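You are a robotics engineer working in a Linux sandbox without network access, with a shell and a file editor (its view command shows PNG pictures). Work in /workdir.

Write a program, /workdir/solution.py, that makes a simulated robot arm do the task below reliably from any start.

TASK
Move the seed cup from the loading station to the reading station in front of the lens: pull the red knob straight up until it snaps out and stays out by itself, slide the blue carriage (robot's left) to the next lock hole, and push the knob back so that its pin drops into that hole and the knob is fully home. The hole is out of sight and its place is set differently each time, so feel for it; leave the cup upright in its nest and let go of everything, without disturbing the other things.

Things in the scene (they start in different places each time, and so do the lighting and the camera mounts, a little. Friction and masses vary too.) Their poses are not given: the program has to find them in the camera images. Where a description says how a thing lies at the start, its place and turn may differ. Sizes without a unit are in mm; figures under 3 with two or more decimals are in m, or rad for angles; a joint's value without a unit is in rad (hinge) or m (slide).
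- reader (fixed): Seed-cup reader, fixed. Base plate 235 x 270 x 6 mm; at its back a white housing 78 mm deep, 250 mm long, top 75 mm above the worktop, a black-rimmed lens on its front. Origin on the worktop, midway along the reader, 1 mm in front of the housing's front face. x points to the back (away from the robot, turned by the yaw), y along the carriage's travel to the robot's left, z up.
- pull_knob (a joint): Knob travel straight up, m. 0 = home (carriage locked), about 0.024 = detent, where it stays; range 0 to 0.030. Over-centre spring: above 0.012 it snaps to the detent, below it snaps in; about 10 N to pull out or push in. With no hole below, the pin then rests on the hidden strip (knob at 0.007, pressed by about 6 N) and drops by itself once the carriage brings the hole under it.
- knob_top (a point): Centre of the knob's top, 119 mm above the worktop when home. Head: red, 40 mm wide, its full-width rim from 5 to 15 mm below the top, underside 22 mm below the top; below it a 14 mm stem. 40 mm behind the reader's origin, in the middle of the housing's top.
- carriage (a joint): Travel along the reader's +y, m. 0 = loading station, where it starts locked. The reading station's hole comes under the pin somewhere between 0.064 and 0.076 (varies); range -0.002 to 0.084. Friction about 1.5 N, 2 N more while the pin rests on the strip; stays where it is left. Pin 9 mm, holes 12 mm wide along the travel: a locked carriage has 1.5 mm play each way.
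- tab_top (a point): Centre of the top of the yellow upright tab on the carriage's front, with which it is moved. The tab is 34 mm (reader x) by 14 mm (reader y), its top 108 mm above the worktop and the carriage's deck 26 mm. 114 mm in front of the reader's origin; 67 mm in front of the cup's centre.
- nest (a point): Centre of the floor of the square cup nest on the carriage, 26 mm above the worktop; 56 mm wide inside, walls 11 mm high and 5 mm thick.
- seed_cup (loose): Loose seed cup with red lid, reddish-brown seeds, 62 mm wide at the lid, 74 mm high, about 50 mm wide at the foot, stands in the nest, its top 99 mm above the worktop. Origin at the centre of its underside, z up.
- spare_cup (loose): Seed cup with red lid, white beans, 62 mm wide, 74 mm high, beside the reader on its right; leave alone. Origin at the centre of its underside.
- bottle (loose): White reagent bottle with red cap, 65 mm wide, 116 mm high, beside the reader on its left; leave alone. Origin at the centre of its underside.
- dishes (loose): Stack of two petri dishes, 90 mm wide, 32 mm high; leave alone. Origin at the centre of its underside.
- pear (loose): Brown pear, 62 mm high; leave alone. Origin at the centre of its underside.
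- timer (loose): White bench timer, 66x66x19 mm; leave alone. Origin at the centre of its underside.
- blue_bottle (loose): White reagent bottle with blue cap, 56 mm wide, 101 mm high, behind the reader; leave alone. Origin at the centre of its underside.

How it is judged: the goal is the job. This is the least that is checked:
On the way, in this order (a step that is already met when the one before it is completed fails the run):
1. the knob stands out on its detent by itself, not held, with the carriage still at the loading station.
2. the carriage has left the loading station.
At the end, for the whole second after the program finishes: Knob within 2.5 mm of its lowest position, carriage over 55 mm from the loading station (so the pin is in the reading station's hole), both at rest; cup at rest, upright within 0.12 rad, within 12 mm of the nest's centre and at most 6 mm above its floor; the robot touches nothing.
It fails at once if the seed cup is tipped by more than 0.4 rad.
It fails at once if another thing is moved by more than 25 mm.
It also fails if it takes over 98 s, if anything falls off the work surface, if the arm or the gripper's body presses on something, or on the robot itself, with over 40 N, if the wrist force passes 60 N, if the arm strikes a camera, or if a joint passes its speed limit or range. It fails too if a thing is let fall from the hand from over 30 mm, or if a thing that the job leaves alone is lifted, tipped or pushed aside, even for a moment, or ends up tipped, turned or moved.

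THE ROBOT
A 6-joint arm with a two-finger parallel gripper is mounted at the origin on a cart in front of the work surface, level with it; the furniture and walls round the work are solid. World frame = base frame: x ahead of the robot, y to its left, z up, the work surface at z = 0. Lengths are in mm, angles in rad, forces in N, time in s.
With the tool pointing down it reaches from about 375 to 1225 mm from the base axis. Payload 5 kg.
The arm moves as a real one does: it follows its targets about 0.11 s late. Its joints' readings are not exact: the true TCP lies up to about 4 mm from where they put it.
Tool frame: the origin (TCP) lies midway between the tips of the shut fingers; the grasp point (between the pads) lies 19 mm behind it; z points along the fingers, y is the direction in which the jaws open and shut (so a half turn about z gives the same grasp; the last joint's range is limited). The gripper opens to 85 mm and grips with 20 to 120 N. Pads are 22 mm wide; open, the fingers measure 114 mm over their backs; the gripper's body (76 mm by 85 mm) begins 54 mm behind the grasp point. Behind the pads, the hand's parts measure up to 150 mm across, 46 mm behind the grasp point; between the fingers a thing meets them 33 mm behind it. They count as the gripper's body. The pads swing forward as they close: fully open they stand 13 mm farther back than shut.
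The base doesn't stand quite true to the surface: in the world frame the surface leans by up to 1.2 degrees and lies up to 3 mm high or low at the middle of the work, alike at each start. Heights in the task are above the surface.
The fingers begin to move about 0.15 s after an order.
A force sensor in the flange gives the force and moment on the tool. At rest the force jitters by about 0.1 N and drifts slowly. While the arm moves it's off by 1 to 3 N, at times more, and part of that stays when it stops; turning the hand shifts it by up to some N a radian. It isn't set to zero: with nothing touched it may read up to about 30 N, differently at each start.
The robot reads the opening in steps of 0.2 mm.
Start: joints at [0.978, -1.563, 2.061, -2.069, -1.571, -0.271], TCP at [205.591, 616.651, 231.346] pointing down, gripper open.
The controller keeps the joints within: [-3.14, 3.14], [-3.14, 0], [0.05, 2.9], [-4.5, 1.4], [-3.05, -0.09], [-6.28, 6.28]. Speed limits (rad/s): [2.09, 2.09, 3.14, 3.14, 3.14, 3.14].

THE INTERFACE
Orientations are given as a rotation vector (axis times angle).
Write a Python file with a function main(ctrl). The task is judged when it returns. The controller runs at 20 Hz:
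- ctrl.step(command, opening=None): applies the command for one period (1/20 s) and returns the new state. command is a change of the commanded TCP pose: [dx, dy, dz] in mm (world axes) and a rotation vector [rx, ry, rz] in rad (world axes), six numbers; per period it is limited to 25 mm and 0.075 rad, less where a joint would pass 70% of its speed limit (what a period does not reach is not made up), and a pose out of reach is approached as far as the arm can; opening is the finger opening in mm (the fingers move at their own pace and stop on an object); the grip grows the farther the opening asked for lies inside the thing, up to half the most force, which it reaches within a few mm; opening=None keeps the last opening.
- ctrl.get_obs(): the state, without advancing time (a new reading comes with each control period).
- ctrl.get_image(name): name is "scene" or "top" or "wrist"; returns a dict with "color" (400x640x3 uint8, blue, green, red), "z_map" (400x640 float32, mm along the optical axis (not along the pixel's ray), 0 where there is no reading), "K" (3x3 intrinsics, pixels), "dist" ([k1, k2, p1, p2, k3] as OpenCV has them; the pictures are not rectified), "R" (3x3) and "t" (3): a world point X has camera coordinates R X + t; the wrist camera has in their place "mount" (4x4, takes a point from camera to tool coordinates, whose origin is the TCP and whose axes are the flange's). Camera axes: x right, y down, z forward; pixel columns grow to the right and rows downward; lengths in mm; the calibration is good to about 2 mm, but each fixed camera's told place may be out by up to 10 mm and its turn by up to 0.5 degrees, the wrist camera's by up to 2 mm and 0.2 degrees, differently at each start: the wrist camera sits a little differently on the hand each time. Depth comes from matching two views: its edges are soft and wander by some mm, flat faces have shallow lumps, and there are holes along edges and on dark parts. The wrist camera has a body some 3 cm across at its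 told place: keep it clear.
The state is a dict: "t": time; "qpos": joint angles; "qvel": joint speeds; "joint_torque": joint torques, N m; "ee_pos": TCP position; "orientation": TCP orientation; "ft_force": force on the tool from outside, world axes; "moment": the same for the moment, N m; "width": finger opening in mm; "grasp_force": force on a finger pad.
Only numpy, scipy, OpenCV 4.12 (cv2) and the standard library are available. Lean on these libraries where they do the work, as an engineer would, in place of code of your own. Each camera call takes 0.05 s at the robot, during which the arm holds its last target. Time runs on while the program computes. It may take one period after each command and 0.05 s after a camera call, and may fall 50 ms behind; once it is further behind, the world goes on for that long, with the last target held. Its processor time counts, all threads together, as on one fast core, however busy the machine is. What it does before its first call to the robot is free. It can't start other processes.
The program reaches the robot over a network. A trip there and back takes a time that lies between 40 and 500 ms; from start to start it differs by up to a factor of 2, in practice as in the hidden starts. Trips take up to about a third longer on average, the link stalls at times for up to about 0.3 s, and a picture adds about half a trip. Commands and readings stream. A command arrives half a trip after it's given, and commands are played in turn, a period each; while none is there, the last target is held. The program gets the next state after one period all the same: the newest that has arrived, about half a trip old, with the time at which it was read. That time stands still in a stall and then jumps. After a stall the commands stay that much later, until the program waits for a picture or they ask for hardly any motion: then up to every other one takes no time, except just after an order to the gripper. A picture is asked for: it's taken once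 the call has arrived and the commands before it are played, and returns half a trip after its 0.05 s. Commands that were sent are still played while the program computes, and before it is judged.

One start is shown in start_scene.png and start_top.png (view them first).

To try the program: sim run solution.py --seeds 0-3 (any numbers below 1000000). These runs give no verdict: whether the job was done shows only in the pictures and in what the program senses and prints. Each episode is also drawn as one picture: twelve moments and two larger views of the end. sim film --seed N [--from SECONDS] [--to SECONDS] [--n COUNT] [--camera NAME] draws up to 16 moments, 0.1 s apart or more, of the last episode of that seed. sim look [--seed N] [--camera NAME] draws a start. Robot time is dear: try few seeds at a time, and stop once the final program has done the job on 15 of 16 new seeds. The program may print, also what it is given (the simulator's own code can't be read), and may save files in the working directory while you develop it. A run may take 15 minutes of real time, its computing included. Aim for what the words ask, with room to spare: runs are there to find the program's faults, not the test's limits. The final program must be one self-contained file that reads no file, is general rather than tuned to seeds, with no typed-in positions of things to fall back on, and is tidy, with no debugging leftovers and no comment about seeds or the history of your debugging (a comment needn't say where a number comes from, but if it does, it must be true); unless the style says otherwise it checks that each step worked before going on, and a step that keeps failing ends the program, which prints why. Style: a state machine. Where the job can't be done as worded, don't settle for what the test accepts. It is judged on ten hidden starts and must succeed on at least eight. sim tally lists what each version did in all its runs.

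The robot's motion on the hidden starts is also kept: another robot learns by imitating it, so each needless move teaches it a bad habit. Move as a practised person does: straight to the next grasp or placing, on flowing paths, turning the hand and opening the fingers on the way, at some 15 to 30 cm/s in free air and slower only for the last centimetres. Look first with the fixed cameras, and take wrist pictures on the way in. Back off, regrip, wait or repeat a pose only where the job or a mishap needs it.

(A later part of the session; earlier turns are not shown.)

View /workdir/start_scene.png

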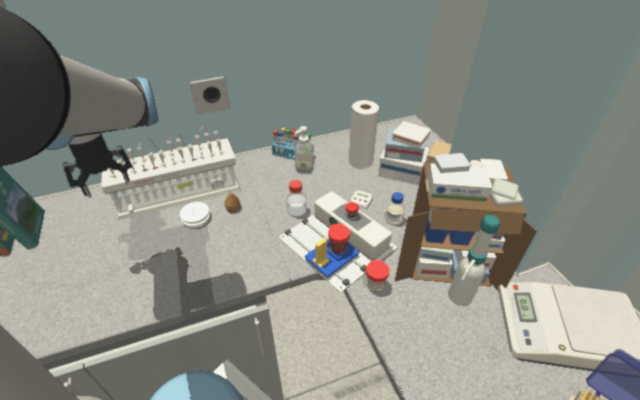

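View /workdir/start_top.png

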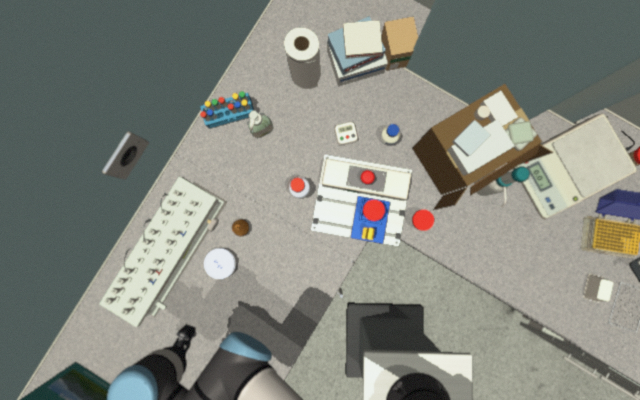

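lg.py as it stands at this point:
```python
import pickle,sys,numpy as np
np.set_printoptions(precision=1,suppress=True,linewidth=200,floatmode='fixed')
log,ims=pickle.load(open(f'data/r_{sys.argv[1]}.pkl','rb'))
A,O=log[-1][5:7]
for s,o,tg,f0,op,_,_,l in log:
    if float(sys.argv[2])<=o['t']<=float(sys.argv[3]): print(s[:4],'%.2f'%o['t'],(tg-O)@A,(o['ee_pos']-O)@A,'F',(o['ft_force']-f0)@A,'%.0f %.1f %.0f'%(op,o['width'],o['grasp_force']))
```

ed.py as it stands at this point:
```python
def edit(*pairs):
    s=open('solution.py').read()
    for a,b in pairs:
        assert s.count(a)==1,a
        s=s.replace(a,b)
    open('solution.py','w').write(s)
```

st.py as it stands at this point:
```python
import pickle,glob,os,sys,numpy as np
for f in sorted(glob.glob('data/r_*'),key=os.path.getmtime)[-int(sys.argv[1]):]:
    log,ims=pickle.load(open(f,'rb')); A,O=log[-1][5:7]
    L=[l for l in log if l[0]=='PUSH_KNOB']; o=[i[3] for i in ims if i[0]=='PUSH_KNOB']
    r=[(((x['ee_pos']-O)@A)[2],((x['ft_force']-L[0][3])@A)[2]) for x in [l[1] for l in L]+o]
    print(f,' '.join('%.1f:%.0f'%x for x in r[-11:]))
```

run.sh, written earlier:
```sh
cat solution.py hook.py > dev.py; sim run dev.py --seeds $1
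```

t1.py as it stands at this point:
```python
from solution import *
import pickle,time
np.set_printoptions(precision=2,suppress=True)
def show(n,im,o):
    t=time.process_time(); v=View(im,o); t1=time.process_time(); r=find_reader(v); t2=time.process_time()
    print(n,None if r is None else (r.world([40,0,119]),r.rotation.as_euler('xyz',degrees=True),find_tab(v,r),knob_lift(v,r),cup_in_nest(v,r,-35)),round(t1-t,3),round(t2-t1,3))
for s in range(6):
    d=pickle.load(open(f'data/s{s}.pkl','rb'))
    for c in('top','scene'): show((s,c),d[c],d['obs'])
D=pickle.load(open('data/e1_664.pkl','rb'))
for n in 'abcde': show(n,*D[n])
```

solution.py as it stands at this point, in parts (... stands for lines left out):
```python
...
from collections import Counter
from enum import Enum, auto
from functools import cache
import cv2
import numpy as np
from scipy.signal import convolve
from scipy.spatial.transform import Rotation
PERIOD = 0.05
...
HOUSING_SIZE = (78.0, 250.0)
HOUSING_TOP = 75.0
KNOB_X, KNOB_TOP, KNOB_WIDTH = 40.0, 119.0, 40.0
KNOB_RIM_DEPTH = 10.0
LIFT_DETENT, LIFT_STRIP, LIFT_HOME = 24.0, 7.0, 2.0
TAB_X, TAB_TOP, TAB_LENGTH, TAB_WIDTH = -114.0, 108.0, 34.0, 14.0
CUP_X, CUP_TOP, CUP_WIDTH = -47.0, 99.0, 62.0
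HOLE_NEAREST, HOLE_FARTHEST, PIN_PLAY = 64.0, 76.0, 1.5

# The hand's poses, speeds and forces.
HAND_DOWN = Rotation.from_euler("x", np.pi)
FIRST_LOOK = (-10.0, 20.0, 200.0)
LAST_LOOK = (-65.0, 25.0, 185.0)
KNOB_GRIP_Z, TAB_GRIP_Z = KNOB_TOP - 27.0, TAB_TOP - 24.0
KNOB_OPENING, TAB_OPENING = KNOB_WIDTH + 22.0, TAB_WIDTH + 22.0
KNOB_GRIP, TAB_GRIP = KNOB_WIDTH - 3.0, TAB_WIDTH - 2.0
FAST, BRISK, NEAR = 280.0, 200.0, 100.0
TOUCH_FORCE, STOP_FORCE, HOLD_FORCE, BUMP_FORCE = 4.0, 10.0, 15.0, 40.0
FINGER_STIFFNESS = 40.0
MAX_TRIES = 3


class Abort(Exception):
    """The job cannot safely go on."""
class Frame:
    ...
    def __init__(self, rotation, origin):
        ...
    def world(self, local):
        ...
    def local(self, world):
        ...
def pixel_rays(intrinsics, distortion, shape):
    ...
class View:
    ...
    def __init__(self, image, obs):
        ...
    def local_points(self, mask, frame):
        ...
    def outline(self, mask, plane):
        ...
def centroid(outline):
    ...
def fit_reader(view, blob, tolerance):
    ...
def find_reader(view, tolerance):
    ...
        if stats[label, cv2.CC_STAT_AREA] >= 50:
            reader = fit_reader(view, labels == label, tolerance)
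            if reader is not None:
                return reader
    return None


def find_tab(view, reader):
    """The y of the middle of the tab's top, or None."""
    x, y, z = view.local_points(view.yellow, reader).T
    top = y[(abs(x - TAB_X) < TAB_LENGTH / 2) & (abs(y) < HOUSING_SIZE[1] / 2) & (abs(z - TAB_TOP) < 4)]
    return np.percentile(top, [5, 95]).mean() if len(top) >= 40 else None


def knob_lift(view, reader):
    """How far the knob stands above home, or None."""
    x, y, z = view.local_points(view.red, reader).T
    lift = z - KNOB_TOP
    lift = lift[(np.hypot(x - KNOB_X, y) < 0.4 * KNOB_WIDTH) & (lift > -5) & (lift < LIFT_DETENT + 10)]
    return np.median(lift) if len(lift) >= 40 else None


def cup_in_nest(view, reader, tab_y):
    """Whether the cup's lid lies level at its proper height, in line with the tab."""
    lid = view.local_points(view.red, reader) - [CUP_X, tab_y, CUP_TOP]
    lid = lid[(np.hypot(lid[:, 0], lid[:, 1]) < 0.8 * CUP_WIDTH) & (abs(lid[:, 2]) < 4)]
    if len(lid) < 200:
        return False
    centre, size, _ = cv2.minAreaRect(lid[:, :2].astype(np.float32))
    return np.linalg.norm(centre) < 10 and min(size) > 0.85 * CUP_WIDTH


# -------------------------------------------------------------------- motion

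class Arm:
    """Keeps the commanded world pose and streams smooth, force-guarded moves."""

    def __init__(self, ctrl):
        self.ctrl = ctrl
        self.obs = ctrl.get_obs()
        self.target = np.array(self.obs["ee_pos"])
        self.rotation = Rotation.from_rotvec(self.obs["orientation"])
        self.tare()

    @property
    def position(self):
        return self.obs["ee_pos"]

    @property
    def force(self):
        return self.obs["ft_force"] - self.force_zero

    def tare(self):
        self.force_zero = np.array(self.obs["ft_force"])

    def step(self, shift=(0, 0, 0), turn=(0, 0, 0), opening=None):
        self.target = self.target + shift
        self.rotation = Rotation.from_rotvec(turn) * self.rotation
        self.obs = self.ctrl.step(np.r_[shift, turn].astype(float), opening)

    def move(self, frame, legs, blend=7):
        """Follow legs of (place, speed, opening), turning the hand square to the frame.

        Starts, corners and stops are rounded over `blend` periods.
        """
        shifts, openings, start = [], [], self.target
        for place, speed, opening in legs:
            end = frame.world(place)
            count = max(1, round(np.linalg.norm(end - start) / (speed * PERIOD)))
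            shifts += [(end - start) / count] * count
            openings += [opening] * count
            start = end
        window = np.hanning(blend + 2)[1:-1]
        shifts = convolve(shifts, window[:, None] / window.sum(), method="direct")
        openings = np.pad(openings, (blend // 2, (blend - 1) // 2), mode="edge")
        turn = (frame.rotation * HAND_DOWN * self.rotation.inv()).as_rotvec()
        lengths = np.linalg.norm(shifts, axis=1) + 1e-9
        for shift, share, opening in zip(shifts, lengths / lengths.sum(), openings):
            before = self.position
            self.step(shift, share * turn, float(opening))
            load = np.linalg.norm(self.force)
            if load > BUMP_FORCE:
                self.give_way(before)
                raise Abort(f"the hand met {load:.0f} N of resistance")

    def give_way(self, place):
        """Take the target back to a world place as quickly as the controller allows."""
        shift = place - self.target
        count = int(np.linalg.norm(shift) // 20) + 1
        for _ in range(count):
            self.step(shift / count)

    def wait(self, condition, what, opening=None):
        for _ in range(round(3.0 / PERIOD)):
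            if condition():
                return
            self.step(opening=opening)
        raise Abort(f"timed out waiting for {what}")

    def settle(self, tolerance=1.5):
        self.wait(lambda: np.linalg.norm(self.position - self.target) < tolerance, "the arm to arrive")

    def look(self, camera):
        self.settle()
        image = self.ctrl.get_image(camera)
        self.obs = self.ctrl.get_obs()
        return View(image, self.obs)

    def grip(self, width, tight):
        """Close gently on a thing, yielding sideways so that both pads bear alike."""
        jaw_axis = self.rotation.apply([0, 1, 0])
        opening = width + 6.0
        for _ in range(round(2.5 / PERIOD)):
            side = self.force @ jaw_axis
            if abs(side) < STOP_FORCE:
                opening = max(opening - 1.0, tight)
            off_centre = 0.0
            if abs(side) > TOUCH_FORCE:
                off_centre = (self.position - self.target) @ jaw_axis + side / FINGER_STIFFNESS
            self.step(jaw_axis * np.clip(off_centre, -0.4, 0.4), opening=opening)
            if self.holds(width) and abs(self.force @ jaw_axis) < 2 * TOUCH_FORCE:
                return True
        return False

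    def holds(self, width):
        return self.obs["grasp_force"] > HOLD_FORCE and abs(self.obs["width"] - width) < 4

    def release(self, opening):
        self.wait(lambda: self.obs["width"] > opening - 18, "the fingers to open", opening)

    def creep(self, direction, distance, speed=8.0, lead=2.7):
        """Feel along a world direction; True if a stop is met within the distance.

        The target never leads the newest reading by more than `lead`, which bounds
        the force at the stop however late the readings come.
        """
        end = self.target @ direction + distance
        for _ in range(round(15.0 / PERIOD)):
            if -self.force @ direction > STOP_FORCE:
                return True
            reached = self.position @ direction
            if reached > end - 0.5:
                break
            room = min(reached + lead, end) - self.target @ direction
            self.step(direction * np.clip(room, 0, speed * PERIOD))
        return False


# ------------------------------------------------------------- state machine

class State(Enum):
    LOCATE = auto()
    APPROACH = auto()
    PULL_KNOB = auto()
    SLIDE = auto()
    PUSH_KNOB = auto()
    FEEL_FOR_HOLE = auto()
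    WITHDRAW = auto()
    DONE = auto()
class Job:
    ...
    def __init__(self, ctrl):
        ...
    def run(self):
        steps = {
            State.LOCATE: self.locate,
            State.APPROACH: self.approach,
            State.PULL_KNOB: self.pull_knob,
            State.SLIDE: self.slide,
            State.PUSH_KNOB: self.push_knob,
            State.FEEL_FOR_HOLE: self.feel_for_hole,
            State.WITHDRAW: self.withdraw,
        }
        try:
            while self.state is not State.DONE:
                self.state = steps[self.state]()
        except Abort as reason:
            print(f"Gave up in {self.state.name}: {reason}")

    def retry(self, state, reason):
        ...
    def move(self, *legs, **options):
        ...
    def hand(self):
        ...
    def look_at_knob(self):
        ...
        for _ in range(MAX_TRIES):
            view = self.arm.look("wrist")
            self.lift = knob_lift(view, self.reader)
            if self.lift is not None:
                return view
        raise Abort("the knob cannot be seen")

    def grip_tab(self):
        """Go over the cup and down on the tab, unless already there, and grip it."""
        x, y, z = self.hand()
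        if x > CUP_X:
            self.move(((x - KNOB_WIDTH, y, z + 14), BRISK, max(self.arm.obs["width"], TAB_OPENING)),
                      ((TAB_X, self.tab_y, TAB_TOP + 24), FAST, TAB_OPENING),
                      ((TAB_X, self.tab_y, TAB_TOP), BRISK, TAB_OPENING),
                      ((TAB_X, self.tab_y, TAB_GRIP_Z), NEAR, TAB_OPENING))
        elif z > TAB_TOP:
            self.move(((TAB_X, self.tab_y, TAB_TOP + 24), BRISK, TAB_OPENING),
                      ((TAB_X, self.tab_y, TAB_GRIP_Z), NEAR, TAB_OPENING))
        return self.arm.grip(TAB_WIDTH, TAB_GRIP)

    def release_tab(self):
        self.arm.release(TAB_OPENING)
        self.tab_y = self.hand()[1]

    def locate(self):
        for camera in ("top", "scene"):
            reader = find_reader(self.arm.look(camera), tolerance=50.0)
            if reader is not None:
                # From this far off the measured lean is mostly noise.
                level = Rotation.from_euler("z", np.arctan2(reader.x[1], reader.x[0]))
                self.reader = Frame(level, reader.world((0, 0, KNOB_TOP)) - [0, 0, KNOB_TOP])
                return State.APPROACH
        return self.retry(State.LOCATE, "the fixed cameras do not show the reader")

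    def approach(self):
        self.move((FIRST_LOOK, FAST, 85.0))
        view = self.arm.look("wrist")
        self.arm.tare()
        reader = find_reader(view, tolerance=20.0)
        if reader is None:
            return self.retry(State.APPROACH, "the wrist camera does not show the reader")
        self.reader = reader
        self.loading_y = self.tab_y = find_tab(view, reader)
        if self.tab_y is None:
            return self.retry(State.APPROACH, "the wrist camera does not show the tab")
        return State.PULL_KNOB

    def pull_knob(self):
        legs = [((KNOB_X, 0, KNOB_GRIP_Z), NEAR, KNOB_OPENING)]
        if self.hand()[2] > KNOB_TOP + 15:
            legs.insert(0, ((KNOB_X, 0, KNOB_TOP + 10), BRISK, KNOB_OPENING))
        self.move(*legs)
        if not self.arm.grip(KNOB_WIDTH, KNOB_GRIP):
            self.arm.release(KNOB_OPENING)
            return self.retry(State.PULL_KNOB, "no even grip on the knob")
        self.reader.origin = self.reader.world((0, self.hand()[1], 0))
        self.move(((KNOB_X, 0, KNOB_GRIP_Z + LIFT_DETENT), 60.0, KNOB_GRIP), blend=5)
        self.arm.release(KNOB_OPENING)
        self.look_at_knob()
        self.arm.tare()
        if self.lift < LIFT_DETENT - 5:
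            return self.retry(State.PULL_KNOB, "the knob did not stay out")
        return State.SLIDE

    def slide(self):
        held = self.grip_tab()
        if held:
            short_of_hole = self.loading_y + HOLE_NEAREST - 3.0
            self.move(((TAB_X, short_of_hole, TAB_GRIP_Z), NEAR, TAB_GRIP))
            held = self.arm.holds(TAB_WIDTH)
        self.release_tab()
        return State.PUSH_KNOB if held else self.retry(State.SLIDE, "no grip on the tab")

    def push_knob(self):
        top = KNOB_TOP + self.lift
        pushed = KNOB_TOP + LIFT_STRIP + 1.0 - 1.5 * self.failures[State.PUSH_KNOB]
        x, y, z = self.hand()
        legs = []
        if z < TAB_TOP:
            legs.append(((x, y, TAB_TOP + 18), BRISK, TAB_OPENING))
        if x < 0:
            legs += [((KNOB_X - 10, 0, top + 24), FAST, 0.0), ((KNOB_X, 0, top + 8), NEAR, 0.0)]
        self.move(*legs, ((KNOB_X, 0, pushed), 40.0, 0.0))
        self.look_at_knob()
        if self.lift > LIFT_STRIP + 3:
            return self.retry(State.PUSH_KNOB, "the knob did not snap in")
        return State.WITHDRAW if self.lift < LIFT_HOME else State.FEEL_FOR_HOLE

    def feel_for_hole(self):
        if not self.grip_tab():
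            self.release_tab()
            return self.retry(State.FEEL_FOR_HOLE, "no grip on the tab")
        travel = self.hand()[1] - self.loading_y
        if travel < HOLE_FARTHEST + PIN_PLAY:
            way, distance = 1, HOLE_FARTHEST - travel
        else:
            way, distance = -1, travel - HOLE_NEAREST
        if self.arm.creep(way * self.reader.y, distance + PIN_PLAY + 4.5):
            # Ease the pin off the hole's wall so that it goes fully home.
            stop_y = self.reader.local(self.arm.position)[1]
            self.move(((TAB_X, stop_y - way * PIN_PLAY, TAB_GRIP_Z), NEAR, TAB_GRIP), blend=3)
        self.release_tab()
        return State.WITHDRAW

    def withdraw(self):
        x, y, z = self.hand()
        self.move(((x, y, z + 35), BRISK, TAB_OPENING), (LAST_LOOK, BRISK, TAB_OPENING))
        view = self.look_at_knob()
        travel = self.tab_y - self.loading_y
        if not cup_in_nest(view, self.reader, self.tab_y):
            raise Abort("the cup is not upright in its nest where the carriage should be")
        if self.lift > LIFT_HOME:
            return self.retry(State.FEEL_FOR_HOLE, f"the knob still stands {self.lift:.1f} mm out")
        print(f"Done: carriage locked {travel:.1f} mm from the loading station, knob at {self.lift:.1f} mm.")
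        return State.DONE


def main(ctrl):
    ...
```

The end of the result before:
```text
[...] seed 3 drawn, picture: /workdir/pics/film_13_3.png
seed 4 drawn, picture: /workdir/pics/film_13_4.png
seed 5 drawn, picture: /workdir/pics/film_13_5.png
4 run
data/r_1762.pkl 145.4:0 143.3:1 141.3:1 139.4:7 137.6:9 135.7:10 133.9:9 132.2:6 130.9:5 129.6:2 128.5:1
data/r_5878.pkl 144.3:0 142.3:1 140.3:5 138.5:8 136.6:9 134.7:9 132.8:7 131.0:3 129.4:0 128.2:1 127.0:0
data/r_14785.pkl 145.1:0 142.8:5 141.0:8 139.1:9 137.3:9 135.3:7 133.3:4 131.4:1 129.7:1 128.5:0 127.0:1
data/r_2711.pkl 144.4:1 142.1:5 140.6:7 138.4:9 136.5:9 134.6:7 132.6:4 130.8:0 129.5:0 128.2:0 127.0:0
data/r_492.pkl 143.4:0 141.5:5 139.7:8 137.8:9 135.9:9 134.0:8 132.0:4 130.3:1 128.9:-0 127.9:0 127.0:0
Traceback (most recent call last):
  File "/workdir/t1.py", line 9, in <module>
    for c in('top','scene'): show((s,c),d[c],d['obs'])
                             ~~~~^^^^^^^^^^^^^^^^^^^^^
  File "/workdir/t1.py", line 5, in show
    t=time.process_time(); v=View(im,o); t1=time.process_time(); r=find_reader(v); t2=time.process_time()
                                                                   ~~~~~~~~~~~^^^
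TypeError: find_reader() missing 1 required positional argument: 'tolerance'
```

```bash
cd /workdir; python3 lg.py 492 7.9 9.5; python3 lg.py 492 13.3 15.5; sed -i 's/find_reader(v)/find_reader(v,50)/' t1.py; python3 t1.py | cut -c1-90 | head -12
cat > t4.py <<'E'
from solution import *
import pickle,glob,os,sys
np.set_printoptions(precision=2,suppress=True)
for f in sorted(glob.glob('data/r_*'),key=os.path.getmtime)[-int(sys.argv[1]):]:
    log,ims=pickle.load(open(f,'rb')); A,O=log[-1][5:7]; r=Frame(Rotation.from_matrix(A),O)
    hy=[r.local(l[2])[1] for l in log if l[0] in('SLIDE','FEEL_FOR_HOLE')][-1]
    out=[]
    for i in (1,-1):
        v=View(*ims[i][2:]); L=v.local_points(v.red,r); L=L[(abs(L[:,2]-99)<3)&(abs(L[:,0]+47)<40)&(abs(L[:,1])<90)]
        c=cv2.fitEllipse(cv2.convexHull(L[:,:2].astype('f')))
        n=np.linalg.eigh(np.cov(L[np.linalg.norm(L[:,:2]-c[0],axis=1)<24].T))[1][:,0]
        r2=find_reader(v,20)
        out.append(f"tab {find_tab(v,r) or 0:.1f} cup {np.array(c[0])} tilt {np.arccos(abs(n[2])):.3f} knob {r.local(r2.world([40,0,119])) if r2 else None} dyaw {np.degrees(r2.x@r.y) if r2 else 0:.2f}")
    print(f,' | '.join(out),'hand %.1f'%hy)
E
python3 t4.py 5
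```

```text
SLID 7.92 [-114.0  -33.5   84.0] [-114.0  -33.5   84.0] F [-1.1 -4.6  1.5] 12 17.5 2
SLID 7.97 [-114.0  -33.6   84.0] [-114.0  -33.5   84.0] F [ 0.0 -1.7  0.5] 12 16.0 1
SLID 8.02 [-114.0  -33.6   84.0] [-114.0  -33.6   84.0] F [ 0.1 -0.1  0.2] 12 15.1 0
SLID 8.07 [-114.0  -33.6   84.0] [-114.0  -33.5   84.0] F [0.1 0.5 0.3] 12 14.0 0
SLID 8.12 [-114.0  -33.6   84.0] [-114.0  -33.5   84.1] F [-3.1 -0.9  5.2] 12 13.5 26
SLID 8.16 [-114.0  -33.5   84.0] [-114.0  -33.5   84.1] F [-5.5 -0.7  9.0] 12 13.1 52
SLID 8.22 [-114.0  -32.6   84.0] [-114.0  -33.6   84.1] F [-4.1  0.4  6.7] 12 13.1 52
SLID 8.27 [-114.0  -30.7   84.0] [-114.0  -33.6   84.1] F [-4.1  0.9  6.5] 12 13.1 52
SLID 8.32 [-114.0  -27.5   84.0] [-114.0  -33.6   84.1] F [-3.9  0.8  6.4] 12 13.1 52
SLID 8.36 [-114.0  -23.3   84.0] [-114.0  -33.5   84.1] F [-4.3 -0.1  6.7] 12 13.1 52
SLID 8.42 [-114.0  -18.4   84.0] [-114.0  -33.3   84.1] F [-4.9 -2.1  8.1] 12 13.1 52
SLID 8.46 [-114.0  -13.3   84.0] [-114.0  -32.7   84.1] F [-4.6 -2.2  8.5] 12 13.1 52
SLID 8.52 [-114.0   -8.2   84.0] [-114.0  -30.9   84.1] F [-6.4 -3.3  9.7] 12 13.1 52
SLID 8.57 [-114.0   -3.1   84.0] [-114.0  -28.1   84.1] F [-7.2 -3.3 10.3] 12 13.1 52
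SLID 8.61 [-114.0    2.0   84.0] [-114.0  -25.1   84.1] F [-7.8 -3.2 11.2] 12 13.1 52
SLID 8.65 [-114.0    7.1   84.0] [-114.0  -21.6   84.1] F [-7.4 -3.0 11.0] 12 13.1 52
SLID 8.72 [-114.0   12.2   84.0] [-114.0  -15.2   84.1] F [-8.4 -2.6 11.1] 12 13.1 52
SLID 8.77 [-114.0   17.1   84.0] [-114.0  -10.2   84.1] F [-9.7 -2.6 12.7] 12 13.1 53
SLID 8.82 [-114.0   21.4   84.0] [-114.0   -5.1   84.1] F [-10.1  -2.9  14.4] 12 13.1 53
SLID 8.87 [-114.0   24.6   84.0] [-114.1   -0.0   84.2] F [-11.3  -2.1  16.2] 12 13.1 53
SLID 8.92 [-114.0   26.5   84.0] [-114.1    5.1   84.2] F [-12.1  -2.4  16.4] 12 13.1 53
SLID 8.97 [-114.0   27.3   84.0] [-114.1   10.1   84.2] F [-13.0  -2.2  17.4] 12 13.1 53
SLID 9.01 [-114.0   27.5   84.0] [-114.1   14.2   84.2] F [-14.3  -2.0  18.8] 12 13.1 53
SLID 9.07 [-114.0   27.5   84.0] [-114.1   19.3   84.2] F [-13.6  -1.5  19.0] 36 13.1 53
SLID 9.12 [-114.0   27.5   84.0] [-114.1   22.7   84.3] F [-14.7  -1.2  21.7] 36 13.1 54
SLID 9.16 [-114.0   27.5   84.0] [-114.1   24.8   84.3] F [-14.9  -2.1  21.2] 36 13.1 54
SLID 9.22 [-114.0   27.5   84.0] [-114.1   26.5   84.3] F [-15.2  -1.5  21.4] 36 13.1 54
SLID 9.26 [-114.0   27.5   84.0] [-114.1   27.1   84.3] F [-15.1  -1.5  21.6] 36 13.1 54
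SLID 9.31 [-114.0   27.5   84.0] [-114.1   27.5   84.3] F [-15.1  -1.8  22.0] 36 13.1 54
SLID 9.37 [-114.0   27.5   84.0] [-114.1   27.6   84.2] F [-0.1 -0.1 -0.4] 36 16.7 0
SLID 9.42 [-114.0   27.5   84.0] [-114.0   27.5   84.1] F [-0.3 -0.3 -0.1] 36 24.0 0
PUSH 9.46 [-114.0   27.5   84.4] [-114.0   27.5   84.1] F [-0.1 -0.1  0.3] 36 30.2 0
FEEL 13.32 [-114.0   27.5   84.0] [-114.0   27.5   84.0] F [-0.2  0.1  0.3] 13 32.4 0
FEEL 13.38 [-114.0   27.5   84.0] [-114.0   27.5   84.0] F [-0.1  0.2  0.3] 12 25.1 0
FEEL 13.43 [-114.0   27.5   84.0] [-114.0   27.5   84.0] F [-0.2  0.0  0.4] 12 18.0 0
FEEL 13.47 [-114.0   27.5   84.0] [-114.0   27.5   84.0] F [-0.2  0.1  0.3] 12 16.2 0
FEEL 13.53 [-114.0   27.5   84.0] [-114.0   27.5   84.0] F [-0.3  0.0  0.5] 12 15.1 0
FEEL 13.57 [-114.0   27.5   84.0] [-114.0   27.5   84.0] F [-0.4  1.2  0.5] 12 14.2 1
FEEL 13.62 [-114.0   27.5   84.0] [-114.0   27.5   84.0] F [-3.2 -0.6  5.3] 12 13.5 26
FEEL 13.67 [-114.0   27.9   84.0] [-114.0   27.5   84.1] F [-5.5 -1.3  9.1] 12 13.1 51
FEEL 13.72 [-114.0   28.3   84.0] [-114.0   27.5   84.1] F [-3.9 -0.8  6.4] 12 13.1 52
FEEL 13.78 [-114.0   28.7   84.0] [-114.0   27.5   84.1] F [-3.7 -0.6  6.5] 12 13.1 52
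FEEL 13.82 [-114.0   29.1   84.0] [-114.0   27.5   84.1] F [-3.8 -1.1  6.4] 12 13.1 52
FEEL 13.88 [-114.0   29.5   84.0] [-114.0   27.6   84.1] F [-4.5 -2.2  7.3] 12 13.1 52
FEEL 13.93 [-114.0   29.9   84.0] [-114.0   27.8   84.1] F [-4.4 -2.6  7.8] 12 13.1 52
FEEL 13.97 [-114.0   30.3   84.0] [-114.0   28.1   84.1] F [-4.8 -2.6  7.9] 12 13.1 52
FEEL 14.02 [-114.0   30.7   84.0] [-114.0   28.4   84.1] F [-5.1 -3.2  7.5] 12 13.1 52
FEEL 14.06 [-114.0   31.1   84.0] [-114.0   28.8   84.1] F [-4.8 -2.9  7.7] 12 13.1 52
FEEL 14.12 [-114.0   31.5   84.0] [-114.0   29.3   84.1] F [-4.9 -2.7  7.7] 12 13.1 52
FEEL 14.18 [-114.0   31.9   84.0] [-114.0   29.7   84.1] F [-4.5 -2.7  8.2] 12 13.1 52
FEEL 14.22 [-114.0   32.3   84.0] [-114.0   30.1   84.1] F [-5.0 -2.8  8.1] 12 13.1 52
FEEL 14.28 [-114.0   32.7   84.0] [-114.0   30.5   84.1] F [-5.2 -2.8  7.8] 12 13.1 52
FEEL 14.32 [-114.0   33.1   84.0] [-114.0   31.0   84.1] F [-4.6 -0.0  7.0] 12 13.1 52
FEEL 14.38 [-114.0   33.5   84.0] [-114.0   31.4   84.1] F [-5.0 -1.7  8.3] 12 13.1 52
FEEL 14.43 [-114.0   33.9   84.0] [-114.0   31.7   84.1] F [-5.0 -1.5  8.3] 12 13.1 52
FEEL 14.47 [-114.0   34.3   84.0] [-114.0   32.1   84.1] F [-5.4 -1.4  8.4] 12 13.1 52
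FEEL 14.53 [-114.0   34.7   84.0] [-114.0   32.5   84.1] F [-5.6 -1.5  8.2] 12 13.1 52
FEEL 14.57 [-114.0   35.1   84.0] [-114.0   32.9   84.1] F [-5.7 -1.3  8.8] 12 13.1 52
FEEL 14.62 [-114.0   35.5   84.0] [-114.0   33.3   84.1] F [-5.5 -1.2  9.0] 12 13.1 52
FEEL 14.67 [-114.0   35.9   84.0] [-114.0   33.7   84.1] F [-5.2 -1.0  9.1] 12 13.1 52
FEEL 14.72 [-114.0   36.3   84.0] [-114.0   34.1   84.1] F [-5.5 -2.1  8.9] 12 13.1 52
FEEL 14.77 [-114.0   36.7   84.0] [-114.0   34.4   84.1] F [-6.6 -5.7 10.5] 12 13.1 53
FEEL 14.82 [-114.0   37.1   84.0] [-114.0   34.6   84.1] F [-7.8 -9.8 12.3] 12 13.1 53
FEEL 14.88 [-114.0   37.3   84.0] [-114.0   34.9   84.1] F [ -8.7 -13.9  14.5] 12 13.1 53
FEEL 14.93 [-114.0   36.4   84.0] [-114.0   35.2   84.1] F [ -9.9 -17.4  16.3] 12 13.1 54
FEEL 14.97 [-114.0   34.4   84.0] [-114.0   35.4   84.1] F [-10.6 -21.2  18.3] 12 13.1 54
FEEL 15.02 [-114.0   33.4   84.0] [-114.0   35.6   84.1] F [-11.6 -24.0  19.8] 12 13.1 54
FEEL 15.07 [-114.0   33.4   84.0] [-114.0   35.9   84.1] F [-12.5 -27.2  21.7] 36 13.1 54
FEEL 15.12 [-114.0   33.4   84.0] [-114.0   35.8   84.1] F [-12.2 -24.2  20.8] 36 13.1 54
FEEL 15.18 [-114.0   33.4   84.0] [-114.0   35.3   84.1] F [-10.1 -17.1  16.3] 36 13.1 54
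FEEL 15.22 [-114.0   33.4   84.0] [-114.0   34.6   84.1] F [-7.1 -7.9 11.4] 36 13.1 53
FEEL 15.28 [-114.0   33.4   84.0] [-114.0   34.0   84.1] F [-4.5  0.4  6.5] 36 13.1 52
FEEL 15.32 [-114.0   33.4   84.0] [-114.0   33.8   84.1] F [-3.9  2.1  6.2] 36 13.1 52
FEEL 15.38 [-114.0   33.4   84.0] [-114.0   33.6   84.1] F [-0.1  0.8 -0.0] 36 16.7 0
FEEL 15.43 [-114.0   33.4   84.0] [-114.0   33.5   84.0] F [0.4 0.6 0.2] 36 24.0 0
WITH 15.47 [-114.0   33.4   84.3] [-114.0   33.5   84.0] F [0.1 0.5 0.4] 36 31.3 0
(0, 'top') (array([666.15, 166.69, 121.28]), array([ -0.24,   2.  , -10.11]), None, np.flo
(0, 'scene') (array([662.4 , 167.15, 121.59]), array([  0.27,   0.17, -12.14]), None, None
(1, 'top') (array([571.65, 221.71, 108.12]), array([ 1.04,  1.07, 22.82]), None, np.float6
(1, 'scene') (array([583.99, 211.42, 116.2 ]), array([ 0.27, -0.35, 22.3 ]), None, np.floa
(2, 'top') (array([612.86, 159.67, 125.93]), array([ 0.37,  0.74, -6.67]), None, np.float6
(2, 'scene') (array([600.58, 167.17, 117.65]), array([-0.24, -1.6 , -8.43]), None, np.floa
(3, 'top') (array([643.33, 199.25, 124.03]), array([-0.34, -0.37,  9.82]), None, np.float6
(3, 'scene') (array([645.26, 210.36, 114.37]), array([-0.14, -0.57,  9.02]), None, None, F
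(4, 'top') (array([653.2 , 195.46, 111.76]), array([-0.27,  0.4 , -7.44]), None, np.float6
(4, 'scene') (array([654.64, 195.38, 121.14]), array([-0.04,  0.8 , -8.82]), None, np.floa
(5, 'top') (array([608.29, 157.07, 108.91]), array([-0.87,  2.2 , -1.07]), None, np.float6
(5, 'scene') (array([610.23, 159.25, 117.47]), array([-0.17,  0.26, -2.28]), None, np.floa
data/r_1762.pkl tab -32.1 cup [-46.54 -32.87] tilt 0.010 knob [ 40.     0.74 119.  ] dyaw 0.00 | tab 36.1 cup [-46.3   35.03] tilt 0.012 knob [ 40.43   0.77 119.06] dyaw -0.07 hand 33.8
data/r_5878.pkl tab -33.0 cup [-46.94 -34.88] tilt 0.005 knob [ 40.   0. 119.] dyaw 0.00 | tab 33.7 cup [-46.95  33.56] tilt 0.006 knob [ 40.62  -0.2  119.24] dyaw 0.10 hand 33.5
data/r_14785.pkl tab -32.8 cup [-46.25 -34.22] tilt 0.009 knob [ 40.   0. 119.] dyaw 0.00 | tab 29.2 cup [-46.24  28.02] tilt 0.009 knob [ 40.42   0.06 119.16] dyaw 0.11 hand 28.2
data/r_2711.pkl tab -34.3 cup [-46.65 -35.12] tilt 0.011 knob [ 40.    -0.74 119.  ] dyaw 0.00 | tab 33.9 cup [-47.25  34.8 ] tilt 0.009 knob [ 40.76  -0.92 119.23] dyaw 0.03 hand 35.4
data/r_492.pkl tab -34.0 cup [-46.02 -34.32] tilt 0.013 knob [ 40.    -0.53 119.  ] dyaw 0.00 | tab 33.4 cup [-46.    33.55] tilt 0.006 knob [ 40.65  -0.79 119.36] dyaw 0.04 hand 33.4
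```

```bash
cd /workdir; python3 - <<'E'
from ed import edit
s=open('solution.py').read()
def between(a,b): return s[s.index(a):s.index(b)]
edit(
(between('def find_tab','def knob_lift'),'''def find_tab(view, reader):
    """The y of the tab's middle, from the side that faces the camera; or None."""
    x, y, z = view.local_points(view.yellow, reader).T
    side = y[(abs(x - TAB_X) < 0.4 * TAB_LENGTH) & (abs(y) < HOUSING_SIZE[1] / 2)
             & (z > TAB_TOP - 60) & (z < TAB_TOP - 8)]
    if len(side) < 40:
        return None
    face = np.median(side)
    return face - np.sign(reader.local(view.eye)[1] - face) * TAB_WIDTH / 2


'''),
(between('KNOB_GRIP_Z, TAB_GRIP_Z =','FAST, BRISK, NEAR ='),'''KNOB_GRIP_Z, TAB_PUSH_Z = KNOB_TOP - 27.0, TAB_TOP - 24.0
KNOB_OPENING, KNOB_GRIP = KNOB_WIDTH + 22.0, KNOB_WIDTH - 3.0
# The fingers straddle the tab and push it with one pad: clamped, it would fight the rails.
TAB_GAP = 8.0
TAB_OPENING = TAB_WIDTH + 2 * TAB_GAP
'''),
("FAST, BRISK, NEAR = 280.0, 200.0, 100.0","FAST, BRISK, NEAR, PULL, GENTLE = 280.0, 200.0, 100.0, 60.0, 35.0"),
("4.0, 10.0, 15.0, 40.0","4.0, 9.0, 15.0, 40.0"),
("60.0, KNOB_GRIP)","PULL, KNOB_GRIP)"),
("pushed), 40.0, 0.0)","pushed), GENTLE, 0.0)"),
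(between('    def grip_tab','    def locate'),'''    def legs_to_tab(self, way=1):
        """Over the cup and down astride the tab, the pushing pad just short of it."""
        x, y, z = self.hand()
        legs = []
        if x > 0:
            legs.append(((x - KNOB_WIDTH, y, z + 14), BRISK, max(self.arm.opening, TAB_OPENING)))
        return legs + [((TAB_X, self.tab_y, TAB_TOP + 24), FAST, TAB_OPENING),
                       ((TAB_X, self.tab_y, TAB_TOP - 4), BRISK, TAB_OPENING),
                       ((TAB_X, self.tab_y + way * (TAB_GAP - 3), TAB_PUSH_Z), NEAR, TAB_OPENING)]

    def leg_up(self):
        """Up and clear of the tab or the knob, whichever the hand is at."""
        x, y, z = self.hand()
        place = (TAB_X, self.tab_y, TAB_TOP + 18) if x < 0 else (x, y, z + 15)
        return place, BRISK, TAB_OPENING

    def check_cup(self, view):
        if not cup_in_nest(view, self.reader, self.tab_y):
            raise Abort("the cup does not stand upright where the carriage should be")

'''),
(between('    def slide','    def push_knob'),'''    def slide(self):
        short_of_hole = self.loading_y + HOLE_NEAREST - 4.0
        self.move(*self.legs_to_tab(),
                  ((TAB_X, self.tab_y + TAB_GAP + 4, TAB_PUSH_Z), GENTLE, TAB_OPENING),
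                  ((TAB_X, short_of_hole + TAB_GAP, TAB_PUSH_Z), NEAR, TAB_OPENING))
        self.tab_y = short_of_hole
        self.check_cup(self.arm.look("wrist", tolerance=10.0))
        return State.PUSH_KNOB

'''),
(between('''        x, y, z = self.hand()
        legs = []
        if z < TAB_TOP:''','        self.move(*legs, ((KNOB_X, 0, pushed'),'''        legs = []
        if self.hand()[0] < 0:
            legs = [self.leg_up(), ((KNOB_X - 10, 0, top + 24), FAST, 0.0), ((KNOB_X, 0, top + 6), NEAR, 0.0)]
'''),
(between('    def feel_for_hole','        if self.lift > LIFT_HOME'),'''    def feel_for_hole(self):
        travel = self.tab_y - self.loading_y
        if travel < HOLE_FARTHEST + PIN_PLAY:
            way, last_place = 1, HOLE_FARTHEST
        else:
            way, last_place = -1, HOLE_NEAREST
        self.move(*self.legs_to_tab(way))
        end_y = self.loading_y + last_place + way * (TAB_GAP + PIN_PLAY + 4.5)
        self.arm.creep(way * self.reader.y, abs(end_y - self.hand()[1]))
        stop_y = self.reader.local(self.arm.position)[1]
        self.tab_y = stop_y - way * (TAB_GAP + 1.0)
        # Unload the pin and the pad before the hand rises.
        self.move(((TAB_X, stop_y - way * 2.0, TAB_PUSH_Z), NEAR, TAB_OPENING), blend=2)
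        return State.WITHDRAW

    def withdraw(self):
        self.move(self.leg_up(), (LAST_LOOK, BRISK, TAB_OPENING))
        self.check_cup(self.look_at_knob())
'''),
('''        print(f"Done: carriage locked {travel:.1f} mm''','''        travel = self.tab_y - self.loading_y
        print(f"Done: carriage locked {travel:.0f} mm'''),
('''    def settle(self, tolerance=1.5):
        self.wait(lambda: np.linalg.norm(self.position - self.target) < tolerance, "the arm to arrive")

    def look(self, camera):
        self.settle()
''','''    def look(self, camera, tolerance=1.5):
        """Take a picture once the hand is within the tolerance of its target."""
        self.wait(lambda: np.linalg.norm(self.position - self.target) < tolerance, "the arm to arrive")
'''),
('''        self.tare()

    @property
    def position''','''        self.opening = FULL_OPENING
        self.tare()

    @property
    def position'''),
('''        self.obs = self.ctrl.step(np.r_''','''        if opening is not None:
            self.opening = opening
        self.obs = self.ctrl.step(np.r_'''),
("(FIRST_LOOK, FAST, 85.0)","(FIRST_LOOK, FAST, FULL_OPENING)"),
("FIRST_LOOK = (","FULL_OPENING = 85.0\nFIRST_LOOK = ("),
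)
E
sh run.sh 0,2,4,6; python3 t4.py 4; python3 st.py 4; python3 lg.py 492 7 9;  python3 lg.py 492 12 15
```

```text
seed 0: ran (18.24 s, 0.06 s of it while the program computed)
  peaks (forces smoothed over 0.04 s; joint_speed as a share of its limit): {'wrist_N': 24.0, 'joint_speed': 0.24}
  printed:
    Done: carriage locked 75 mm from the loading station, knob at 0.2 mm.
    tag 6554 origin [624.4 170.9   2.9] rpy [-0.3  -0.09 -9.83] load_y -34.11 pic0 t 0.2083
    APPROACH       t=0.3 lift_in=0.0 F [-3. -6. -2.] [7. 2. 2.] grip 0
    PULL_KNOB      t=3.3 lift_in=0.0 F [ -5.  -3. -10.] [ 6.  6. 10.] grip 48
    SLIDE          t=6.4 lift_in=23.6 F [-2. -4. -0.] [2. 1. 3.] grip 1
    PUSH_KNOB      t=8.8 lift_in=23.6 F [-5. -2. -1.] [ 5.  1. 10.] grip 4
    FEEL_FOR_HOLE  t=11.2 lift_in=6.6 F [ -4. -16.  -0.] [2. 1. 8.] grip 7
    WITHDRAW       t=15.4 lift_in=6.6 F [ -5. -23.  -1.] [ 1.  1. 12.] grip 11
seed 2: ran (17.0 s, 0.12 s of it while the program computed)
  peaks (forces smoothed over 0.04 s; joint_speed as a share of its limit): {'wrist_N': 26.43, 'joint_speed': 0.27}
  printed:
    Done: carriage locked 68 mm from the loading station, knob at 0.2 mm.
    tag 492 origin [567.  159.6   2.3] rpy [-0.56 -0.06 -7.43] load_y -34.02 pic0 t 0.2083
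    APPROACH       t=0.3 lift_in=0.0 F [-3. -3. -2.] [1. 2. 1.] grip 0
    PULL_KNOB      t=3.2 lift_in=0.0 F [ -5.  -1. -10.] [ 6.  7. 12.] grip 48
    SLIDE          t=6.3 lift_in=23.4 F [-2. -4. -2.] [2. 1. 3.] grip 1
    PUSH_KNOB      t=8.7 lift_in=23.4 F [-5. -2. -2.] [2. 1. 9.] grip 4
    FEEL_FOR_HOLE  t=11.0 lift_in=6.6 F [ -3. -19.  -1.] [2. 1. 9.] grip 9
    WITHDRAW       t=14.2 lift_in=6.6 F [ -5. -25.  -2.] [ 1.  1. 11.] grip 12
seed 4: ran (16.82 s, 0.11 s of it while the program computed)
  peaks (forces smoothed over 0.04 s; joint_speed as a share of its limit): {'wrist_N': 24.1, 'joint_speed': 0.24}
  printed:
    Done: carriage locked 65 mm from the loading station, knob at 0.0 mm.
    tag 14785 origin [625.1 194.3   0.9] rpy [-0.39 -0.02 -7.59] load_y -33.99 pic0 t 0.1917
    APPROACH       t=0.3 lift_in=0.0 F [-2. -0. -2.] [1. 5. 1.] grip 0
    PULL_KNOB      t=3.2 lift_in=0.0 F [ -4.  -2. -10.] [6. 1. 9.] grip 49
    SLIDE          t=6.7 lift_in=23.4 F [-2. -3. -1.] [2. 1. 3.] grip 1
    PUSH_KNOB      t=9.1 lift_in=23.4 F [-6. -2. -1.] [1. 1. 9.] grip 4
    FEEL_FOR_HOLE  t=11.3 lift_in=6.5 F [ -3. -17.  -1.] [2. 1. 9.] grip 9
    WITHDRAW       t=14.1 lift_in=6.5 F [ -5. -23.  -1.] [ 1.  1. 11.] grip 11
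seed 6: ran (17.68 s, 0.05 s of it while the program computed)
  peaks (forces smoothed over 0.04 s; joint_speed as a share of its limit): {'wrist_N': 23.94, 'joint_speed': 0.25}
  printed:
    Done: carriage locked 72 mm from the loading station, knob at 0.2 mm.
    tag 6327 origin [535.6 235.6   3.5] rpy [-0.36  0.1   2.51] load_y -34.34 pic0 t 0.2333
    APPROACH       t=0.3 lift_in=0.0 F [-2. -5. -2.] [3. 2. 3.] grip 0
    PULL_KNOB      t=3.0 lift_in=0.0 F [ -5.  -2. -11.] [ 5.  4. 10.] grip 47
    SLIDE          t=6.2 lift_in=23.6 F [-1. -4. -1.] [2. 1. 3.] grip 1
    PUSH_KNOB      t=8.7 lift_in=23.6 F [-6. -2. -1.] [1. 2. 9.] grip 4
    FEEL_FOR_HOLE  t=11.0 lift_in=6.8 F [ -4. -17.   0.] [2. 0. 7.] grip 8
    WITHDRAW       t=14.9 lift_in=6.8 F [ -5. -23.  -2.] [ 1.  1. 10.] grip 11
seed 0 drawn, picture: /workdir/pics/film_17_0.png
seed 2 drawn, picture: /workdir/pics/film_17_2.png
seed 4 drawn, picture: /workdir/pics/film_17_4.png
seed 6 drawn, picture: /workdir/pics/film_17_6.png
4 run
data/r_492.pkl tab -34.6 cup [-46.02 -34.18] tilt 0.009 knob [ 40.    -0.58 119.  ] dyaw -0.00 | tab 0.0 cup [-46.18  34.22] tilt 0.011 knob [ 40.54  -0.75 119.29] dyaw 0.03 hand 41.1
data/r_14785.pkl tab -34.0 cup [-46.13 -34.11] tilt 0.005 knob [ 40.  -0. 119.] dyaw 0.00 | tab 18.0 cup [-46.1   31.18] tilt 0.011 knob [ 40.56  -0.07 119.14] dyaw 0.08 hand 38.4
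data/r_6554.pkl tab -34.1 cup [-45.25 -33.22] tilt 0.017 knob [ 40.  -0. 119.] dyaw 0.00 | tab 53.7 cup [-45.62  41.67] tilt 0.016 knob [ 40.66  -0.04 119.33] dyaw 0.03 hand 48.2
data/r_6327.pkl tab -34.7 cup [-45.35 -34.27] tilt 0.011 knob [ 40.   -0.4 119. ] dyaw -0.00 | tab 0.0 cup [-45.48  37.51] tilt 0.012 knob [ 40.7   -0.65 119.29] dyaw -0.00 hand 44.7
data/r_492.pkl 142.3:2 140.3:7 138.6:8 136.9:9 135.1:9 133.3:6 131.6:2 130.2:0 128.9:-0 127.8:-1 127.0:0
data/r_14785.pkl 143.3:3 141.5:6 140.1:8 138.1:9 136.6:9 134.5:6 132.7:3 131.2:1 129.5:1 128.3:1 127.0:1
data/r_6554.pkl 142.7:1 140.9:5 139.2:8 137.8:9 135.8:10 134.1:9 132.6:8 130.6:4 129.1:1 128.1:1 127.0:1
data/r_6327.pkl 143.1:1 140.9:3 139.8:5 137.8:8 136.1:9 134.0:8 132.6:8 130.9:4 129.2:1 128.1:1 127.0:1
SLID 7.03 [-105.8  -31.6  126.5] [-34.9 -10.9 130.7] F [ 1.2  1.4 -0.2] 30 52.6 0
SLID 7.08 [-111.2  -33.1  120.9] [-49.0 -14.9 131.1] F [ 1.1  0.2 -0.5] 30 45.1 0
SLID 7.12 [-113.5  -33.6  113.8] [-63.1 -19.0 131.4] F [1.9 0.4 0.5] 30 37.5 0
SLID 7.18 [-114.0  -33.3  106.5] [-78.9 -23.7 131.2] F [-0.1 -0.6  1.0] 30 30.4 0
SLID 7.23 [-114.0  -32.5   99.9] [-90.8 -27.2 129.9] F [-1.2 -0.9  1.7] 30 30.0 0
SLID 7.28 [-114.0  -31.5   94.3] [-100.4  -30.0  127.0] F [-1.4 -1.4  2.5] 30 30.0 0
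SLID 7.33 [-114.0  -30.2   90.0] [-106.1  -31.6  123.1] F [-2.1 -0.3  1.0] 30 30.0 0
SLID 7.38 [-114.0  -28.7   86.9] [-110.8  -32.7  116.0] F [-1.1 -0.5  0.5] 30 30.0 0
SLID 7.43 [-114.0  -27.2   85.0] [-112.7  -32.9  109.4] F [-0.2 -1.1  0.9] 30 30.0 0
SLID 7.48 [-114.0  -25.4   84.2] [-113.5  -32.5  102.9] F [-0.0 -0.6 -0.3] 30 30.0 0
SLID 7.53 [-114.0  -23.1   84.0] [-113.8  -31.8   98.0] F [ 0.9 -0.2  0.9] 30 30.0 0
SLID 7.58 [-114.0  -20.1   84.0] [-114.0  -30.7   93.1] F [ 1.0 -0.4  0.3] 30 30.0 0
SLID 7.63 [-114.0  -16.3   84.0] [-114.1  -29.2   88.8] F [ 0.2 -0.5 -0.6] 30 30.0 0
SLID 7.68 [-114.0  -11.7   84.0] [-114.2  -27.7   86.3] F [ 0.3 -1.2 -0.2] 30 30.0 0
SLID 7.73 [-114.0   -6.7   84.0] [-114.1  -26.0   85.0] F [-0.1 -2.9  1.3] 30 30.0 1
SLID 7.78 [-114.0   -1.7   84.0] [-114.0  -23.8   84.4] F [-1.0 -2.5  1.4] 30 30.0 1
SLID 7.83 [-114.0    3.4   84.0] [-114.0  -21.0   84.2] F [-0.2 -4.0  2.1] 30 30.0 1
SLID 7.88 [-114.0    8.5   84.0] [-113.9  -17.5   84.1] F [-0.8 -4.0  2.1] 30 30.0 1
SLID 7.93 [-114.0   13.6   84.0] [-113.9  -13.3   84.0] F [-1.1 -3.5  2.2] 30 30.0 1
SLID 7.98 [-114.0   18.7   84.0] [-113.9   -8.6   84.0] F [-0.9 -2.8  2.5] 30 30.0 1
SLID 8.03 [-114.0   23.6   84.0] [-113.9   -3.7   84.0] F [-1.0 -2.1  1.9] 30 30.0 1
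SLID 8.07 [-114.0   27.9   84.0] [-113.9    0.5   84.0] F [-1.4 -2.3  3.1] 30 30.0 1
SLID 8.13 [-114.0   31.1   84.0] [-113.9    6.4   84.0] F [-0.8 -2.4  2.2] 30 30.0 1
SLID 8.18 [-114.0   33.0   84.0] [-113.9   11.5   84.0] F [-0.6 -3.0  2.3] 30 30.0 1
SLID 8.23 [-114.0   33.8   84.0] [-113.9   16.5   84.0] F [-1.0 -2.3  2.1] 30 30.0 1
SLID 8.28 [-114.0   34.0   84.0] [-113.9   21.3   84.1] F [-0.8 -2.2  1.8] 30 30.0 1
SLID 8.32 [-114.0   34.0   84.0] [-113.9   24.3   84.1] F [-0.1 -1.8  1.4] 30 30.0 1
PUSH 8.68 [-114.0   33.9   84.4] [-113.9   33.9   84.1] F [ 0.3 -2.3  1.4] 30 30.0 1
PUSH 8.72 [-114.0   33.6   86.1] [-113.9   33.9   84.1] F [ 0.2 -2.3  1.2] 30 30.0 1
PUSH 8.78 [-114.0   32.8   90.0] [-113.9   33.9   84.1] F [ 0.1 -2.4  1.2] 30 30.0 1
PUSH 8.83 [-114.0   31.6   96.6] [-113.9   33.9   84.1] F [ 0.3 -2.5  1.2] 30 30.0 1
PUSH 8.88 [-113.5   29.9  105.1] [-113.9   33.9   84.1] F [ 1.1 -1.5 -1.0] 30 30.0 0
PUSH 8.93 [-111.4   27.9  114.1] [-114.0   33.8   84.6] F [ 0.4 -0.5 -1.0] 30 30.0 0
PUSH 8.98 [-106.5   25.8  122.1] [-114.2   33.4   86.5] F [ 0.2 -0.2 -0.5] 30 30.0 0
FEEL 12.02 [-114.0   30.3   86.9] [-110.4   25.6  117.4] F [-1.1 -0.0  0.4] 30 30.0 0
FEEL 12.07 [-114.0   30.7   85.0] [-112.8   26.5  109.5] F [ 0.0  0.0 -0.2] 30 30.0 0
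FEEL 12.12 [-114.0   30.9   84.2] [-113.6   27.3  102.9] F [ 0.5  0.1 -1.1] 30 30.0 0
FEEL 12.18 [-114.0   31.0   84.0] [-113.8   28.2   97.2] F [ 0.7  0.3 -0.8] 30 30.0 0
FEEL 12.22 [-114.0   31.0   84.0] [-114.0   29.0   92.4] F [ 1.4 -0.5 -0.3] 30 30.0 0
FEEL 12.28 [-114.0   31.4   84.0] [-114.1   29.8   88.7] F [ 0.8 -0.8  0.1] 30 30.0 0
FEEL 12.32 [-114.0   31.8   84.0] [-114.2   30.3   86.3] F [ 0.5 -0.3 -0.1] 30 30.0 0
FEEL 12.38 [-114.0   32.2   84.0] [-114.2   30.7   85.0] F [0.3 0.1 0.0] 30 30.0 0
FEEL 12.42 [-114.0   32.6   84.0] [-114.1   30.8   84.4] F [ 0.3 -0.3  0.3] 30 30.0 0
FEEL 12.47 [-114.0   33.0   84.0] [-114.1   31.0   84.1] F [ 0.2 -0.7  0.3] 30 30.0 0
FEEL 12.52 [-114.0   33.4   84.0] [-114.1   31.2   84.0] F [ 0.6 -0.7  0.1] 30 30.0 0
FEEL 12.57 [-114.0   33.8   84.0] [-114.0   31.6   84.0] F [ 0.5 -0.5  0.1] 30 30.0 0
FEEL 12.62 [-114.0   34.2   84.0] [-114.0   32.0   84.0] F [-0.0 -0.7  0.4] 30 30.0 0
FEEL 12.67 [-114.0   34.6   84.0] [-114.0   32.4   84.0] F [ 0.1 -0.8  0.4] 30 30.0 0
FEEL 12.72 [-114.0   35.0   84.0] [-114.0   32.8   84.0] F [ 0.6 -0.9  0.6] 30 30.0 0
FEEL 12.78 [-114.0   35.4   84.0] [-114.0   33.2   84.0] F [ 0.3 -0.1  0.3] 30 30.0 0
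FEEL 12.82 [-114.0   35.8   84.0] [-114.0   33.6   84.0] F [-0.1 -0.5  0.6] 30 30.0 0
FEEL 12.88 [-114.0   36.2   84.0] [-114.0   34.0   84.0] F [-0.5 -3.5  1.2] 30 30.0 1
FEEL 12.93 [-114.0   36.6   84.0] [-114.0   34.3   84.0] F [-0.6 -3.7  1.6] 30 30.0 1
FEEL 12.97 [-114.0   37.0   84.0] [-114.0   34.6   84.0] F [-0.3 -3.6  1.6] 30 30.0 1
FEEL 13.02 [-114.0   37.3   84.0] [-114.0   35.0   84.0] F [-0.5 -3.5  1.5] 30 30.0 1
FEEL 13.07 [-114.0   37.7   84.0] [-114.0   35.5   84.0] F [-0.1 -3.6  1.6] 30 30.0 1
FEEL 13.12 [-114.0   38.1   84.0] [-114.0   35.9   84.0] F [-0.5 -3.4  1.7] 30 30.0 1
FEEL 13.18 [-114.0   38.5   84.0] [-114.0   36.3   84.0] F [-0.7 -3.6  1.8] 30 30.0 1
FEEL 13.22 [-114.0   38.9   84.0] [-114.0   36.7   84.0] F [-0.9 -3.5  1.7] 30 30.0 1
FEEL 13.28 [-114.0   39.3   84.0] [-114.0   37.1   84.0] F [-0.8 -3.0  2.1] 30 30.0 1
FEEL 13.32 [-114.0   39.7   84.0] [-114.0   37.5   84.0] F [-0.7 -3.3  1.9] 30 30.0 1
FEEL 13.38 [-114.0   40.1   84.0] [-114.0   37.9   84.0] F [-0.5 -3.5  1.8] 30 30.0 1
FEEL 13.43 [-114.0   40.5   84.0] [-114.0   38.2   84.0] F [-1.0 -3.9  2.0] 30 30.0 1
FEEL 13.47 [-114.0   40.9   84.0] [-114.0   38.6   84.0] F [-0.9 -3.6  2.0] 30 30.0 1
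FEEL 13.53 [-114.0   41.3   84.0] [-114.0   39.1   84.0] F [ 0.0 -0.4  0.2] 30 30.0 0
FEEL 13.57 [-114.0   41.7   84.0] [-114.0   39.5   84.0] F [-0.1 -0.6  0.0] 30 30.0 0
FEEL 13.62 [-114.0   42.1   84.0] [-114.0   39.9   84.0] F [ 0.1 -2.1  0.8] 30 30.0 1
FEEL 13.67 [-114.0   42.5   84.0] [-114.0   40.2   84.0] F [ 0.3 -1.9  0.8] 30 30.0 1
FEEL 13.72 [-114.0   42.9   84.0] [-114.0   40.7   84.0] F [-0.2 -2.0  0.4] 30 30.0 1
FEEL 13.78 [-114.0   43.3   84.0] [-114.0   41.1   84.0] F [ 0.3 -1.7  0.8] 30 30.0 1
FEEL 13.82 [-114.0   43.7   84.0] [-114.0   41.5   84.0] F [ 0.3 -2.4  0.7] 30 30.0 1
FEEL 13.88 [-114.0   44.1   84.0] [-114.0   41.9   84.0] F [ 0.0 -2.0  0.7] 30 30.0 1
FEEL 13.93 [-114.0   44.5   84.0] [-114.0   42.3   84.0] F [ 0.2 -1.8  1.0] 30 30.0 1
FEEL 13.97 [-114.0   44.9   84.0] [-114.0   42.6   84.0] F [-0.7 -4.6  2.3] 30 30.0 2
FEEL 14.02 [-114.0   45.3   84.0] [-114.0   42.9   84.0] F [-1.6 -8.7  3.6] 30 30.0 4
FEEL 14.06 [-114.0   45.6   84.0] [-114.0   43.1   84.0] F [ -2.0 -11.3   5.0] 30 30.0 5
FEEL 14.12 [-114.0   43.3   84.0] [-114.0   43.4   84.0] F [ -2.9 -15.7   7.0] 30 30.0 8
FEEL 14.18 [-114.0   41.1   84.0] [-114.0   43.7   84.0] F [ -3.4 -19.0   9.0] 30 30.0 9
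WITH 14.22 [-114.0   41.0   84.4] [-114.0   43.9   84.0] F [ -4.4 -22.4  10.4] 30 30.0 11
WITH 14.28 [-114.0   40.7   86.1] [-114.0   44.1   83.9] F [ -5.0 -25.0  11.4] 30 30.0 12
WITH 14.32 [-114.0   40.1   90.0] [-114.0   43.8   84.0] F [ -3.4 -18.8   8.4] 30 30.0 10
WITH 14.38 [-114.0   39.0   96.6] [-114.0   42.9   84.0] F [-0.5 -7.6  3.1] 30 30.0 3
WITH 14.43 [-113.8   37.5  105.3] [-114.0   42.0   84.1] F [ 0.7 -0.4 -0.1] 30 30.0 0
WITH 14.47 [-112.8   36.0  114.9] [-114.1   41.5   84.4] F [ 0.3 -0.2 -0.6] 30 30.0 0
WITH 14.53 [-110.5   34.4  124.2] [-114.2   40.8   86.2] F [-0.3  0.0 -1.6] 30 30.0 0
WITH 14.57 [-106.7   33.1  132.8] [-114.3   40.1   89.5] F [-0.5  0.8 -1.2] 30 30.0 0
WITH 14.62 [-101.5   31.8  140.6] [-114.2   39.1   95.0] F [-0.1  0.5 -1.1] 30 30.0 0
WITH 14.67 [-95.6  30.7 148.1] [-114.0   38.1  101.1] F [ 0.1  1.0 -0.4] 30 30.0 0
WITH 14.72 [-89.5  29.5 155.5] [-112.8   36.5  111.2] F [-0.6  0.2  0.1] 30 30.0 0
WITH 14.77 [-83.4  28.4 162.9] [-111.1   35.3  118.7] F [-1.2  0.6  0.1] 30 30.0 0
WITH 14.82 [-77.5  27.3 170.0] [-108.0   34.0  127.5] F [-1.1 -0.4 -0.4] 30 30.0 0
WITH 14.88 [-72.3  26.4 176.2] [-102.8   32.5  137.1] F [-0.4 -0.3 -0.4] 30 30.0 0
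WITH 14.93 [-68.5  25.7 180.8] [-97.5  31.3 144.9] F [-1.8  0.2  0.0] 30 30.0 0
WITH 14.97 [-66.2  25.2 183.5] [-91.7  30.1 152.4] F [-1.5 -0.9  0.0] 30 30.0 0
```

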